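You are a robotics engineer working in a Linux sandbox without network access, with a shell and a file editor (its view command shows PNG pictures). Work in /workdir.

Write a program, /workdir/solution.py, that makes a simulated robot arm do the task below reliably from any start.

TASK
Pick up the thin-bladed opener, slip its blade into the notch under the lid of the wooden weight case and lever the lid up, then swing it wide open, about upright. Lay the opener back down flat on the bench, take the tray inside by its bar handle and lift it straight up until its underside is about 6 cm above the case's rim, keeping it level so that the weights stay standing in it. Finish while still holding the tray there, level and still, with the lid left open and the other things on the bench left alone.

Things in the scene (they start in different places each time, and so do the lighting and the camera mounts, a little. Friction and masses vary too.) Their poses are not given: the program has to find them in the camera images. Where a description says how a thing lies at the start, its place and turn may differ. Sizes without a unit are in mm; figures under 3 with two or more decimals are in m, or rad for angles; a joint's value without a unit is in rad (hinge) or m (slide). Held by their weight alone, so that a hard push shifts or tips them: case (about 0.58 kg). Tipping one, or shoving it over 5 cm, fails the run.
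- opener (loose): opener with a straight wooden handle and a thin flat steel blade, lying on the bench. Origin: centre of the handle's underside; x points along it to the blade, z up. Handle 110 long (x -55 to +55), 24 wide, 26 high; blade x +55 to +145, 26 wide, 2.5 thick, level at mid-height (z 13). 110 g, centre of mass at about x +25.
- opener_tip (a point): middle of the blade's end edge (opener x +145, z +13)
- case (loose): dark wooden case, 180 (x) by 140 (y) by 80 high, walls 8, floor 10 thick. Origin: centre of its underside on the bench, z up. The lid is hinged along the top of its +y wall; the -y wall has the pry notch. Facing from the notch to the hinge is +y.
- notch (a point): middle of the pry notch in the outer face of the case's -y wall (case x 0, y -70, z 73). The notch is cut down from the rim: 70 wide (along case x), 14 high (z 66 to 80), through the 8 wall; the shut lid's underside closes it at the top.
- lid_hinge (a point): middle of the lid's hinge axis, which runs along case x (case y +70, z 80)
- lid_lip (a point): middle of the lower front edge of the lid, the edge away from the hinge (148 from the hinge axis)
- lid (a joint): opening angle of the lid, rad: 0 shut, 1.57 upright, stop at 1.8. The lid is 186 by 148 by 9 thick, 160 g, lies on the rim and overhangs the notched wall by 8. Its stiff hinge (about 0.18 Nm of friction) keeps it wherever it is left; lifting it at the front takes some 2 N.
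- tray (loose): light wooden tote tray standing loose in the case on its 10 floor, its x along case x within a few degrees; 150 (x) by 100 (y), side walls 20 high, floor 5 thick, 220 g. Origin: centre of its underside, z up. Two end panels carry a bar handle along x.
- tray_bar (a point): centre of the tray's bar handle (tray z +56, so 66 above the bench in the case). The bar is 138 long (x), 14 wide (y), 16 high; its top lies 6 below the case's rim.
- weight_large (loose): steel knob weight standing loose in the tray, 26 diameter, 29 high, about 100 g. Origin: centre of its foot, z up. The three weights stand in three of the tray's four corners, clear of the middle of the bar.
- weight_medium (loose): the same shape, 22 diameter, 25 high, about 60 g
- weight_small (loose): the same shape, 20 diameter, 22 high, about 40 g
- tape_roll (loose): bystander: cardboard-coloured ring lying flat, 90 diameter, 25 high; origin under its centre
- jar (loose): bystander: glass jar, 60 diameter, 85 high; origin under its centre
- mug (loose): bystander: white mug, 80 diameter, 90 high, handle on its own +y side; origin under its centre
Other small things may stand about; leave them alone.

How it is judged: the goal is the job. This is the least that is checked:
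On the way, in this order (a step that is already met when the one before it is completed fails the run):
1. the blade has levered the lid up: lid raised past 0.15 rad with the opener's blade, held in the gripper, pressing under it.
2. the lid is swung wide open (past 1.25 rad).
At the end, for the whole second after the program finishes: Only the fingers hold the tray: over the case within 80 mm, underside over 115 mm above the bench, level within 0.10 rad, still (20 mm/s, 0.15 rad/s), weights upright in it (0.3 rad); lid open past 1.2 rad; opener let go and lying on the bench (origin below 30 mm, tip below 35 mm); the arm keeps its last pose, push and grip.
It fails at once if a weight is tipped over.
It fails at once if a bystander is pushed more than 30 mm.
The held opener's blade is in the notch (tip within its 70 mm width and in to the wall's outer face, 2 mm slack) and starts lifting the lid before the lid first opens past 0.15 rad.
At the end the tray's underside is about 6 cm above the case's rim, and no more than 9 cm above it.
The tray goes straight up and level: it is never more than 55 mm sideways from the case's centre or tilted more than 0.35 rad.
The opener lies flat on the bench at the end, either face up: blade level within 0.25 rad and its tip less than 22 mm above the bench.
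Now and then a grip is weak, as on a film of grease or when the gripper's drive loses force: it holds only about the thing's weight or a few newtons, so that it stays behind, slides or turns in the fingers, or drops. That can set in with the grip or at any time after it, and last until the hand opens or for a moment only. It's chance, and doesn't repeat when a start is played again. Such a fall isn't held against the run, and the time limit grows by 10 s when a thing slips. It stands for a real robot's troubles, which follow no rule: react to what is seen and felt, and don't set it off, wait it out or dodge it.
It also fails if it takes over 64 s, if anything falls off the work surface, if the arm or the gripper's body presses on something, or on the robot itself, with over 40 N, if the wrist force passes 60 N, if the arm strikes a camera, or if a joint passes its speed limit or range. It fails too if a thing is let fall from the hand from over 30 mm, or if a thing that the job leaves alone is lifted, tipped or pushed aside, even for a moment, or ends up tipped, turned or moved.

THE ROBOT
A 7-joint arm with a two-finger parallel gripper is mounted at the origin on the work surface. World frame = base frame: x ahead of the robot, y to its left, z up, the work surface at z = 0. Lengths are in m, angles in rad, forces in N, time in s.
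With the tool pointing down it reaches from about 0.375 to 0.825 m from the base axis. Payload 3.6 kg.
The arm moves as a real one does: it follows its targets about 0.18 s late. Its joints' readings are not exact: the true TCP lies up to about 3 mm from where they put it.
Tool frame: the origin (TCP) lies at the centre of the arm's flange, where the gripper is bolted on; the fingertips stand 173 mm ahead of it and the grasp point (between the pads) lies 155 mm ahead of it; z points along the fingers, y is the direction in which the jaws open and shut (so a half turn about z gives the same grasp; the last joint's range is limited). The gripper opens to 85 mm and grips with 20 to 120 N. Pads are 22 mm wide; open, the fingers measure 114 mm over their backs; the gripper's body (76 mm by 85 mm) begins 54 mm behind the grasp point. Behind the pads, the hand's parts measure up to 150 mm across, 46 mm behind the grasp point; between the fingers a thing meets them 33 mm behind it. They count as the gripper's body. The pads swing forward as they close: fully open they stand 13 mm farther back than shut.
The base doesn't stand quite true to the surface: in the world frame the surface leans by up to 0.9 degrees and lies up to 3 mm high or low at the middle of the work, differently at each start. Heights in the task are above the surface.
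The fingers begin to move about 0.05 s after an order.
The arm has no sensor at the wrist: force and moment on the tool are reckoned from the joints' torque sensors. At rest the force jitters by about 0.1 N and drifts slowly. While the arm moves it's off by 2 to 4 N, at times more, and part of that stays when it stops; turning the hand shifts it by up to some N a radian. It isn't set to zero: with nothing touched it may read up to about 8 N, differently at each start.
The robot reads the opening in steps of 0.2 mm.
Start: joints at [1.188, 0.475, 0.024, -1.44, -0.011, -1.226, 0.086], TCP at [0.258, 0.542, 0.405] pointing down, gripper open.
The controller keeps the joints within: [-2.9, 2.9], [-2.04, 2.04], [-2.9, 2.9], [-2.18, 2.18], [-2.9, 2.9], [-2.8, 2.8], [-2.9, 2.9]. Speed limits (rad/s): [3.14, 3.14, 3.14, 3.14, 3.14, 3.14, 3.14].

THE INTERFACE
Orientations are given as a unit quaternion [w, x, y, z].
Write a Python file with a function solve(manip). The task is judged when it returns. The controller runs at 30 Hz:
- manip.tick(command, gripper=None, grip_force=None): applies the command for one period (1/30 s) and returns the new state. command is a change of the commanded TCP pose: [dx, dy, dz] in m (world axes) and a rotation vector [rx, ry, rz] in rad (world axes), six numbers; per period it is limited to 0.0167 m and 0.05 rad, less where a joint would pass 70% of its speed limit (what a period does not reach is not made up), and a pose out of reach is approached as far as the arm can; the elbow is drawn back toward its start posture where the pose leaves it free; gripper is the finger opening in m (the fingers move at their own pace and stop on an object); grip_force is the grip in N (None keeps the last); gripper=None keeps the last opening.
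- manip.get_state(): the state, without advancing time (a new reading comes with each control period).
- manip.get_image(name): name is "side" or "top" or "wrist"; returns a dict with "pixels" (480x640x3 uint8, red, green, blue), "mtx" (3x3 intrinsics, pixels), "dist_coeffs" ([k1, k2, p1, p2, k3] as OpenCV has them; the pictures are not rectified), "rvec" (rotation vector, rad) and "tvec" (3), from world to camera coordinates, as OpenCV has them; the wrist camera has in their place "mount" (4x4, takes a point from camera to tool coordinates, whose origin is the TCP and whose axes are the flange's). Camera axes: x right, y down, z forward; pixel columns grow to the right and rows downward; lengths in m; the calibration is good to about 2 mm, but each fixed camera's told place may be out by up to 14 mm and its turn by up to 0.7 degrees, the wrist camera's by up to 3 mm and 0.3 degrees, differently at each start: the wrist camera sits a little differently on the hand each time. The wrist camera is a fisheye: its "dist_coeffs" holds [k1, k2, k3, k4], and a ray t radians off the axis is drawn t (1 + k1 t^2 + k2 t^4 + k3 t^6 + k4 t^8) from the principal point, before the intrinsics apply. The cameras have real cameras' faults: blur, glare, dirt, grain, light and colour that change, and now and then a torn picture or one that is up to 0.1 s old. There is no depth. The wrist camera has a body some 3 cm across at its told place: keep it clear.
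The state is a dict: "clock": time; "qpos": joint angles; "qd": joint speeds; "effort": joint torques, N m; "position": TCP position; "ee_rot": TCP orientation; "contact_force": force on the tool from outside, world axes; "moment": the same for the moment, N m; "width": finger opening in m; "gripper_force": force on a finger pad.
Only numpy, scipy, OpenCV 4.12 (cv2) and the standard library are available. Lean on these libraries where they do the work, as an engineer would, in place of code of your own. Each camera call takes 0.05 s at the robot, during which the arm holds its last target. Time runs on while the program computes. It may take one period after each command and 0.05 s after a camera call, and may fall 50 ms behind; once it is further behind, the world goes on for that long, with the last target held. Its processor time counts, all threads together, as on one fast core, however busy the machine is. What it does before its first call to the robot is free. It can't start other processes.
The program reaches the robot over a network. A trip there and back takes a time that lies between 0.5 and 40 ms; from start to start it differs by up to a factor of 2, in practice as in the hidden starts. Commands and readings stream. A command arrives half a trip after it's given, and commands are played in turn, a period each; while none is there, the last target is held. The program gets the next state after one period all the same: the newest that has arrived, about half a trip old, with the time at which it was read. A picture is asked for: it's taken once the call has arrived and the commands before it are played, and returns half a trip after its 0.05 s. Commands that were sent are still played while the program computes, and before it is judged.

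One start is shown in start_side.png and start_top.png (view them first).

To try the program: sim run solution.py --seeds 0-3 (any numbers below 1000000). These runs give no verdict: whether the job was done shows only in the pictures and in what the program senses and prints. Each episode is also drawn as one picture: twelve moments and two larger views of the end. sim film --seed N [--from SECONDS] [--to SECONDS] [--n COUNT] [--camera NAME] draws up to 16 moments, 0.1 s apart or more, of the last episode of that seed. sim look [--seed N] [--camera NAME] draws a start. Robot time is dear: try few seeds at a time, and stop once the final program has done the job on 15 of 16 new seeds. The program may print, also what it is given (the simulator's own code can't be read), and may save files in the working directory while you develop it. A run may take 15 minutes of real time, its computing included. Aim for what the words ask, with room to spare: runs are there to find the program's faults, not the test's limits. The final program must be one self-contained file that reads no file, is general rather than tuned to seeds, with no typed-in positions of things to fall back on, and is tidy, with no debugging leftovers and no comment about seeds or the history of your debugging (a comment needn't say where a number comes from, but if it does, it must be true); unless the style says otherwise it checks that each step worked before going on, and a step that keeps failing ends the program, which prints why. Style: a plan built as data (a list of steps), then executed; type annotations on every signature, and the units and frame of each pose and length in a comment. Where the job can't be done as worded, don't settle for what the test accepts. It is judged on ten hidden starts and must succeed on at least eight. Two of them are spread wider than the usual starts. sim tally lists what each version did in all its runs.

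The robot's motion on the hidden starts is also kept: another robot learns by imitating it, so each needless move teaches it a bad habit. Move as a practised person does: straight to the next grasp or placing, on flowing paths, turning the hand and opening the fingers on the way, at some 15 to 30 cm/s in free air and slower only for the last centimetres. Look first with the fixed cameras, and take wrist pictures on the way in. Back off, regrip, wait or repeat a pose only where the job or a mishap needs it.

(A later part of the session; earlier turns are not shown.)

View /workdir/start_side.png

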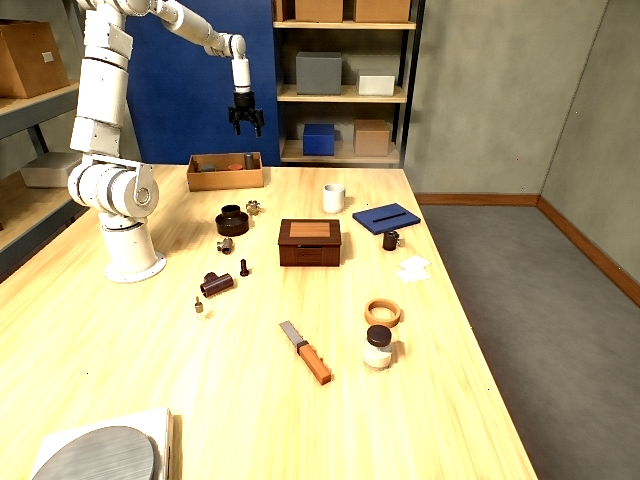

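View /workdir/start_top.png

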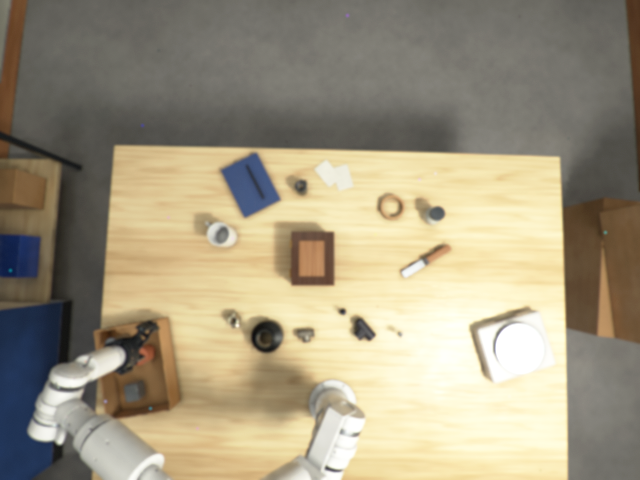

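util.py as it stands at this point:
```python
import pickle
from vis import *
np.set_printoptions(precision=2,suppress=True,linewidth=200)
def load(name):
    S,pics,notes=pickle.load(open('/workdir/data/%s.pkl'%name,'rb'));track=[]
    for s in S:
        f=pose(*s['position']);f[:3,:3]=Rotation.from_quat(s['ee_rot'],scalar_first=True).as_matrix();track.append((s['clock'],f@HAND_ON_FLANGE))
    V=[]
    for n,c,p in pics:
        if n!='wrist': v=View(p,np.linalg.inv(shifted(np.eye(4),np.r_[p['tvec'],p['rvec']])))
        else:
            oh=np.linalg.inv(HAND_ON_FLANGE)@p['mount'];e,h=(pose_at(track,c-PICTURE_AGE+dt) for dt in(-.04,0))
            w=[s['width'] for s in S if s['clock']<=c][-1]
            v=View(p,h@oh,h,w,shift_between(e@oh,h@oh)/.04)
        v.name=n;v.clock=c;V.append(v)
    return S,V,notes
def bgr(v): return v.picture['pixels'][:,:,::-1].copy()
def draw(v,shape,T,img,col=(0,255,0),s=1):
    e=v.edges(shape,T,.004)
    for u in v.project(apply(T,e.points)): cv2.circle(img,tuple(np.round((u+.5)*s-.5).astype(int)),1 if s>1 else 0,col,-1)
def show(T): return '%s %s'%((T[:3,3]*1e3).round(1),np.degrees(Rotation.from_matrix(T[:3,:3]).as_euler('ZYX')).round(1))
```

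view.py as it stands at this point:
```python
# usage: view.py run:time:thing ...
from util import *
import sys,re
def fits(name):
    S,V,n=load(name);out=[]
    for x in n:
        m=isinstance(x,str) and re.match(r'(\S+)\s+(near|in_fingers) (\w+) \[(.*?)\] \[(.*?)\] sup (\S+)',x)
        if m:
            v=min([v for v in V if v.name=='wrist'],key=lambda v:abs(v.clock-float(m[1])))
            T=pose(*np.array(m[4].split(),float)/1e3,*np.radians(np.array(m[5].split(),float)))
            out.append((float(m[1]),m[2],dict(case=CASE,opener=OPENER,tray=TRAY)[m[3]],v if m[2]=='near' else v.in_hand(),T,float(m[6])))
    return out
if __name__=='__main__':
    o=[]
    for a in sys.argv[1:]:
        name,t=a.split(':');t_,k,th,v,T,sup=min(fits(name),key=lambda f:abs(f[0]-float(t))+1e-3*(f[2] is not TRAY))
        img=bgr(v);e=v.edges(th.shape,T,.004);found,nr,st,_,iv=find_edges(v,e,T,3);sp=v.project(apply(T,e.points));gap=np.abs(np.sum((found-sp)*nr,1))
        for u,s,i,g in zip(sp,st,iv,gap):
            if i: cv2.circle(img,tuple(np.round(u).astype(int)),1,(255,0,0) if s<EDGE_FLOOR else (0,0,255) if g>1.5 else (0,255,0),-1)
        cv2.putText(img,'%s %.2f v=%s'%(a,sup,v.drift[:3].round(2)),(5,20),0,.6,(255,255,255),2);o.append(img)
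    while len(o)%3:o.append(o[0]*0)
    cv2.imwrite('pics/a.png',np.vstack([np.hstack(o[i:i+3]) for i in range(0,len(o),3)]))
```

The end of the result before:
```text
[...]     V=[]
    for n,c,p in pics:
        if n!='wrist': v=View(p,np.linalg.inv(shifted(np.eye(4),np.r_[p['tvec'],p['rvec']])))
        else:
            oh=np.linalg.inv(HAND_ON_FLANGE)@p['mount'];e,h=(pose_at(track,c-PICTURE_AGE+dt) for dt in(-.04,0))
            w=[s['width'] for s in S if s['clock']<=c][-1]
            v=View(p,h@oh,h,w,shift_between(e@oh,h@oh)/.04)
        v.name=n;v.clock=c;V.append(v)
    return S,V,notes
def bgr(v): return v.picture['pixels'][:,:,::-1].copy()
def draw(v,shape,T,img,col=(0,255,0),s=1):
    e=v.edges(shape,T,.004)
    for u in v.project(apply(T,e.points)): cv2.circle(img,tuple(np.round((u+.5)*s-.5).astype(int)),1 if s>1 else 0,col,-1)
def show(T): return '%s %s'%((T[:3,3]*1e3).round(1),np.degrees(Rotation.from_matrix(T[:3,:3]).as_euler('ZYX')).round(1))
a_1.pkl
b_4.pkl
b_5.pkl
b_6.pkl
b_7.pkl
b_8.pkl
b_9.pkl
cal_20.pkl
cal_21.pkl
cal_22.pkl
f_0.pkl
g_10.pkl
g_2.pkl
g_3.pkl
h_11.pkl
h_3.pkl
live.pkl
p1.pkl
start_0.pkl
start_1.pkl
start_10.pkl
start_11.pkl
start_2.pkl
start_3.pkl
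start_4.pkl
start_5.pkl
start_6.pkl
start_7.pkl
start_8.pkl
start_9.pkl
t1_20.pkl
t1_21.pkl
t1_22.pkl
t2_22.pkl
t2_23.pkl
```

```bash
cd /workdir && cat > t_wide.py <<'E'
from util import *
import time
for name in ['h_11','h_3','g_2','g_3','g_10','f_0','b_4','b_5','b_6','b_7','b_8','b_9']:
    S,V,N=load(name)
    D=[n for n in N if isinstance(n,dict) and n['step'].startswith('swing')]
    d=D[-1]
    vs=[v for v in V if v.name=='wrist' and d['t']-.2<v.clock<=d['t']+1e-6]
    for v in vs:
        case=d['case']
        view=v.without(OPENER.shape.blocks,v.hand@d['held']).without(NOTCHED_WALL,case)
        yaw=0. if case[:3,0]@case[:3,3]>0 else np.pi
        out=[]
        for reach in (.025,.045):
            t=time.process_time()
            f=TRAY.near(view,case@pose(z=FLOOR_Z,yaw=yaw),reach,.12)
            out.append('%s %.2f (%.0f ms)'%(show(np.linalg.inv(case)@f.frame),f.support,1e3*(time.process_time()-t)))
        f=TRAY.near(view,f.frame,.02,.08); out.append('%s %.2f'%(show(np.linalg.inv(case)@f.frame),f.support))
        print(name,*out,sep=' | ')
E
python3 t_wide.py; python3 view.py h_11:13.5
```

```text
h_11 | [ 5.2 32.   5.2] [ 5.1 -0.   0.1] 0.32 (33 ms) | [ 6.6 36.6 11.7] [-7.3 -0.   0. ] 0.55 (27 ms) | [ 7.4 41.7 13.8] [-6.7 -0.   0.1] 0.40
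h_11 | [ 3.9 29.4 12.1] [-1.1  0.   0. ] 0.68 (28 ms) | [ 6.4 36.4 11.3] [-7.4 -0.   0.1] 0.57 (26 ms) | [ 6.2 44.1 12. ] [-5.7  0.   0. ] 0.56
h_11 | [ 3.9 29.  12.2] [-1.3  0.   0. ] 0.66 (27 ms) | [ 5.2 41.4 11.9] [-3.4  0.  -0. ] 0.70 (30 ms) | [ 6.9 42.1 13.8] [-6.3  0.1  0. ] 0.40
h_3 | [-1.8  2.  11.2] [-1.1 -0.1  0.1] 0.92 (32 ms) | [-1.8  2.  11.2] [-1.1 -0.1  0.1] 0.92 (34 ms) | [-1.8  2.  11.2] [-1.2 -0.2  0.1] 0.92
g_2 | [ 3.3  3.9 11. ] [-2.2  0.   0.1] 0.86 (35 ms) | [ 3.3  3.9 11. ] [-2.2  0.   0.1] 0.86 (33 ms) | [ 3.3  3.9 11. ] [-2.1  0.1  0.2] 0.88
g_3 | [-1.4  0.5 11.3] [-1.3 -0.1  0.1] 0.91 (24 ms) | [-1.4  0.5 11.3] [-1.3 -0.1  0.1] 0.91 (30 ms) | [-1.3  0.6 11.3] [-1.4 -0.2  0.1] 0.90
g_10 | [ 4.9 -3.7 11.2] [1.3 0.  0.1] 0.97 (32 ms) | [ 4.9 -3.7 11.2] [1.3 0.  0.1] 0.97 (33 ms) | [ 4.9 -3.7 11.2] [1.3 0.  0.2] 0.97
f_0 | [ 3.9  7.2 11.8] [1.  0.  0.1] 0.97 (32 ms) | [ 3.9  7.2 11.8] [1.  0.  0.1] 0.97 (33 ms) | [ 3.9  7.3 11.9] [1.  0.  0.2] 0.98
b_4 | [ 0.7 -1.5  9.8] [-2.   0.1  0.1] 0.98 (33 ms) | [ 0.7 -1.5  9.8] [-2.   0.1  0.1] 0.98 (32 ms) | [ 0.7 -1.5  9.8] [-2.   0.1  0.1] 0.98
b_5 | [-5.3 -2.  10. ] [-2.3  0.   0.1] 0.96 (27 ms) | [-5.3 -2.  10. ] [-2.3  0.   0.1] 0.96 (27 ms) | [-5.3 -1.9 10. ] [-2.3  0.1  0.2] 0.96
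b_6 | [3.9 2.5 9.7] [-1.4  0.1  0.1] 0.98 (25 ms) | [3.9 2.5 9.7] [-1.4  0.1  0.1] 0.98 (24 ms) | [3.9 2.5 9.7] [-1.4  0.1  0.1] 0.98
b_6 | [3.9 2.6 9.6] [-1.4  0.1  0.1] 0.98 (29 ms) | [3.9 2.6 9.6] [-1.4  0.1  0.1] 0.98 (29 ms) | [3.8 2.7 9.7] [-1.4  0.1  0.1] 0.98
b_7 | [-0.2  1.6 10.6] [ 1.6 -0.   0.1] 0.98 (26 ms) | [-0.2  1.6 10.6] [ 1.6 -0.   0.1] 0.98 (26 ms) | [-0.2  1.7 10.6] [ 1.6 -0.1  0.2] 0.98
b_8 | [ 3.9 -1.4 10.4] [-0.8  0.   0.1] 0.97 (29 ms) | [ 3.9 -1.4 10.4] [-0.8  0.   0.1] 0.97 (30 ms) | [ 3.9 -1.3 10.4] [-0.8  0.1  0.2] 0.97
b_9 | [0.4 4.  9. ] [2.1 0.  0. ] 0.93 (27 ms) | [0.4 4.  9. ] [2.1 0.  0. ] 0.93 (27 ms) | [0.4 4.1 9. ] [2.1 0.1 0.1] 0.93
```

View /workdir/pics/a.png

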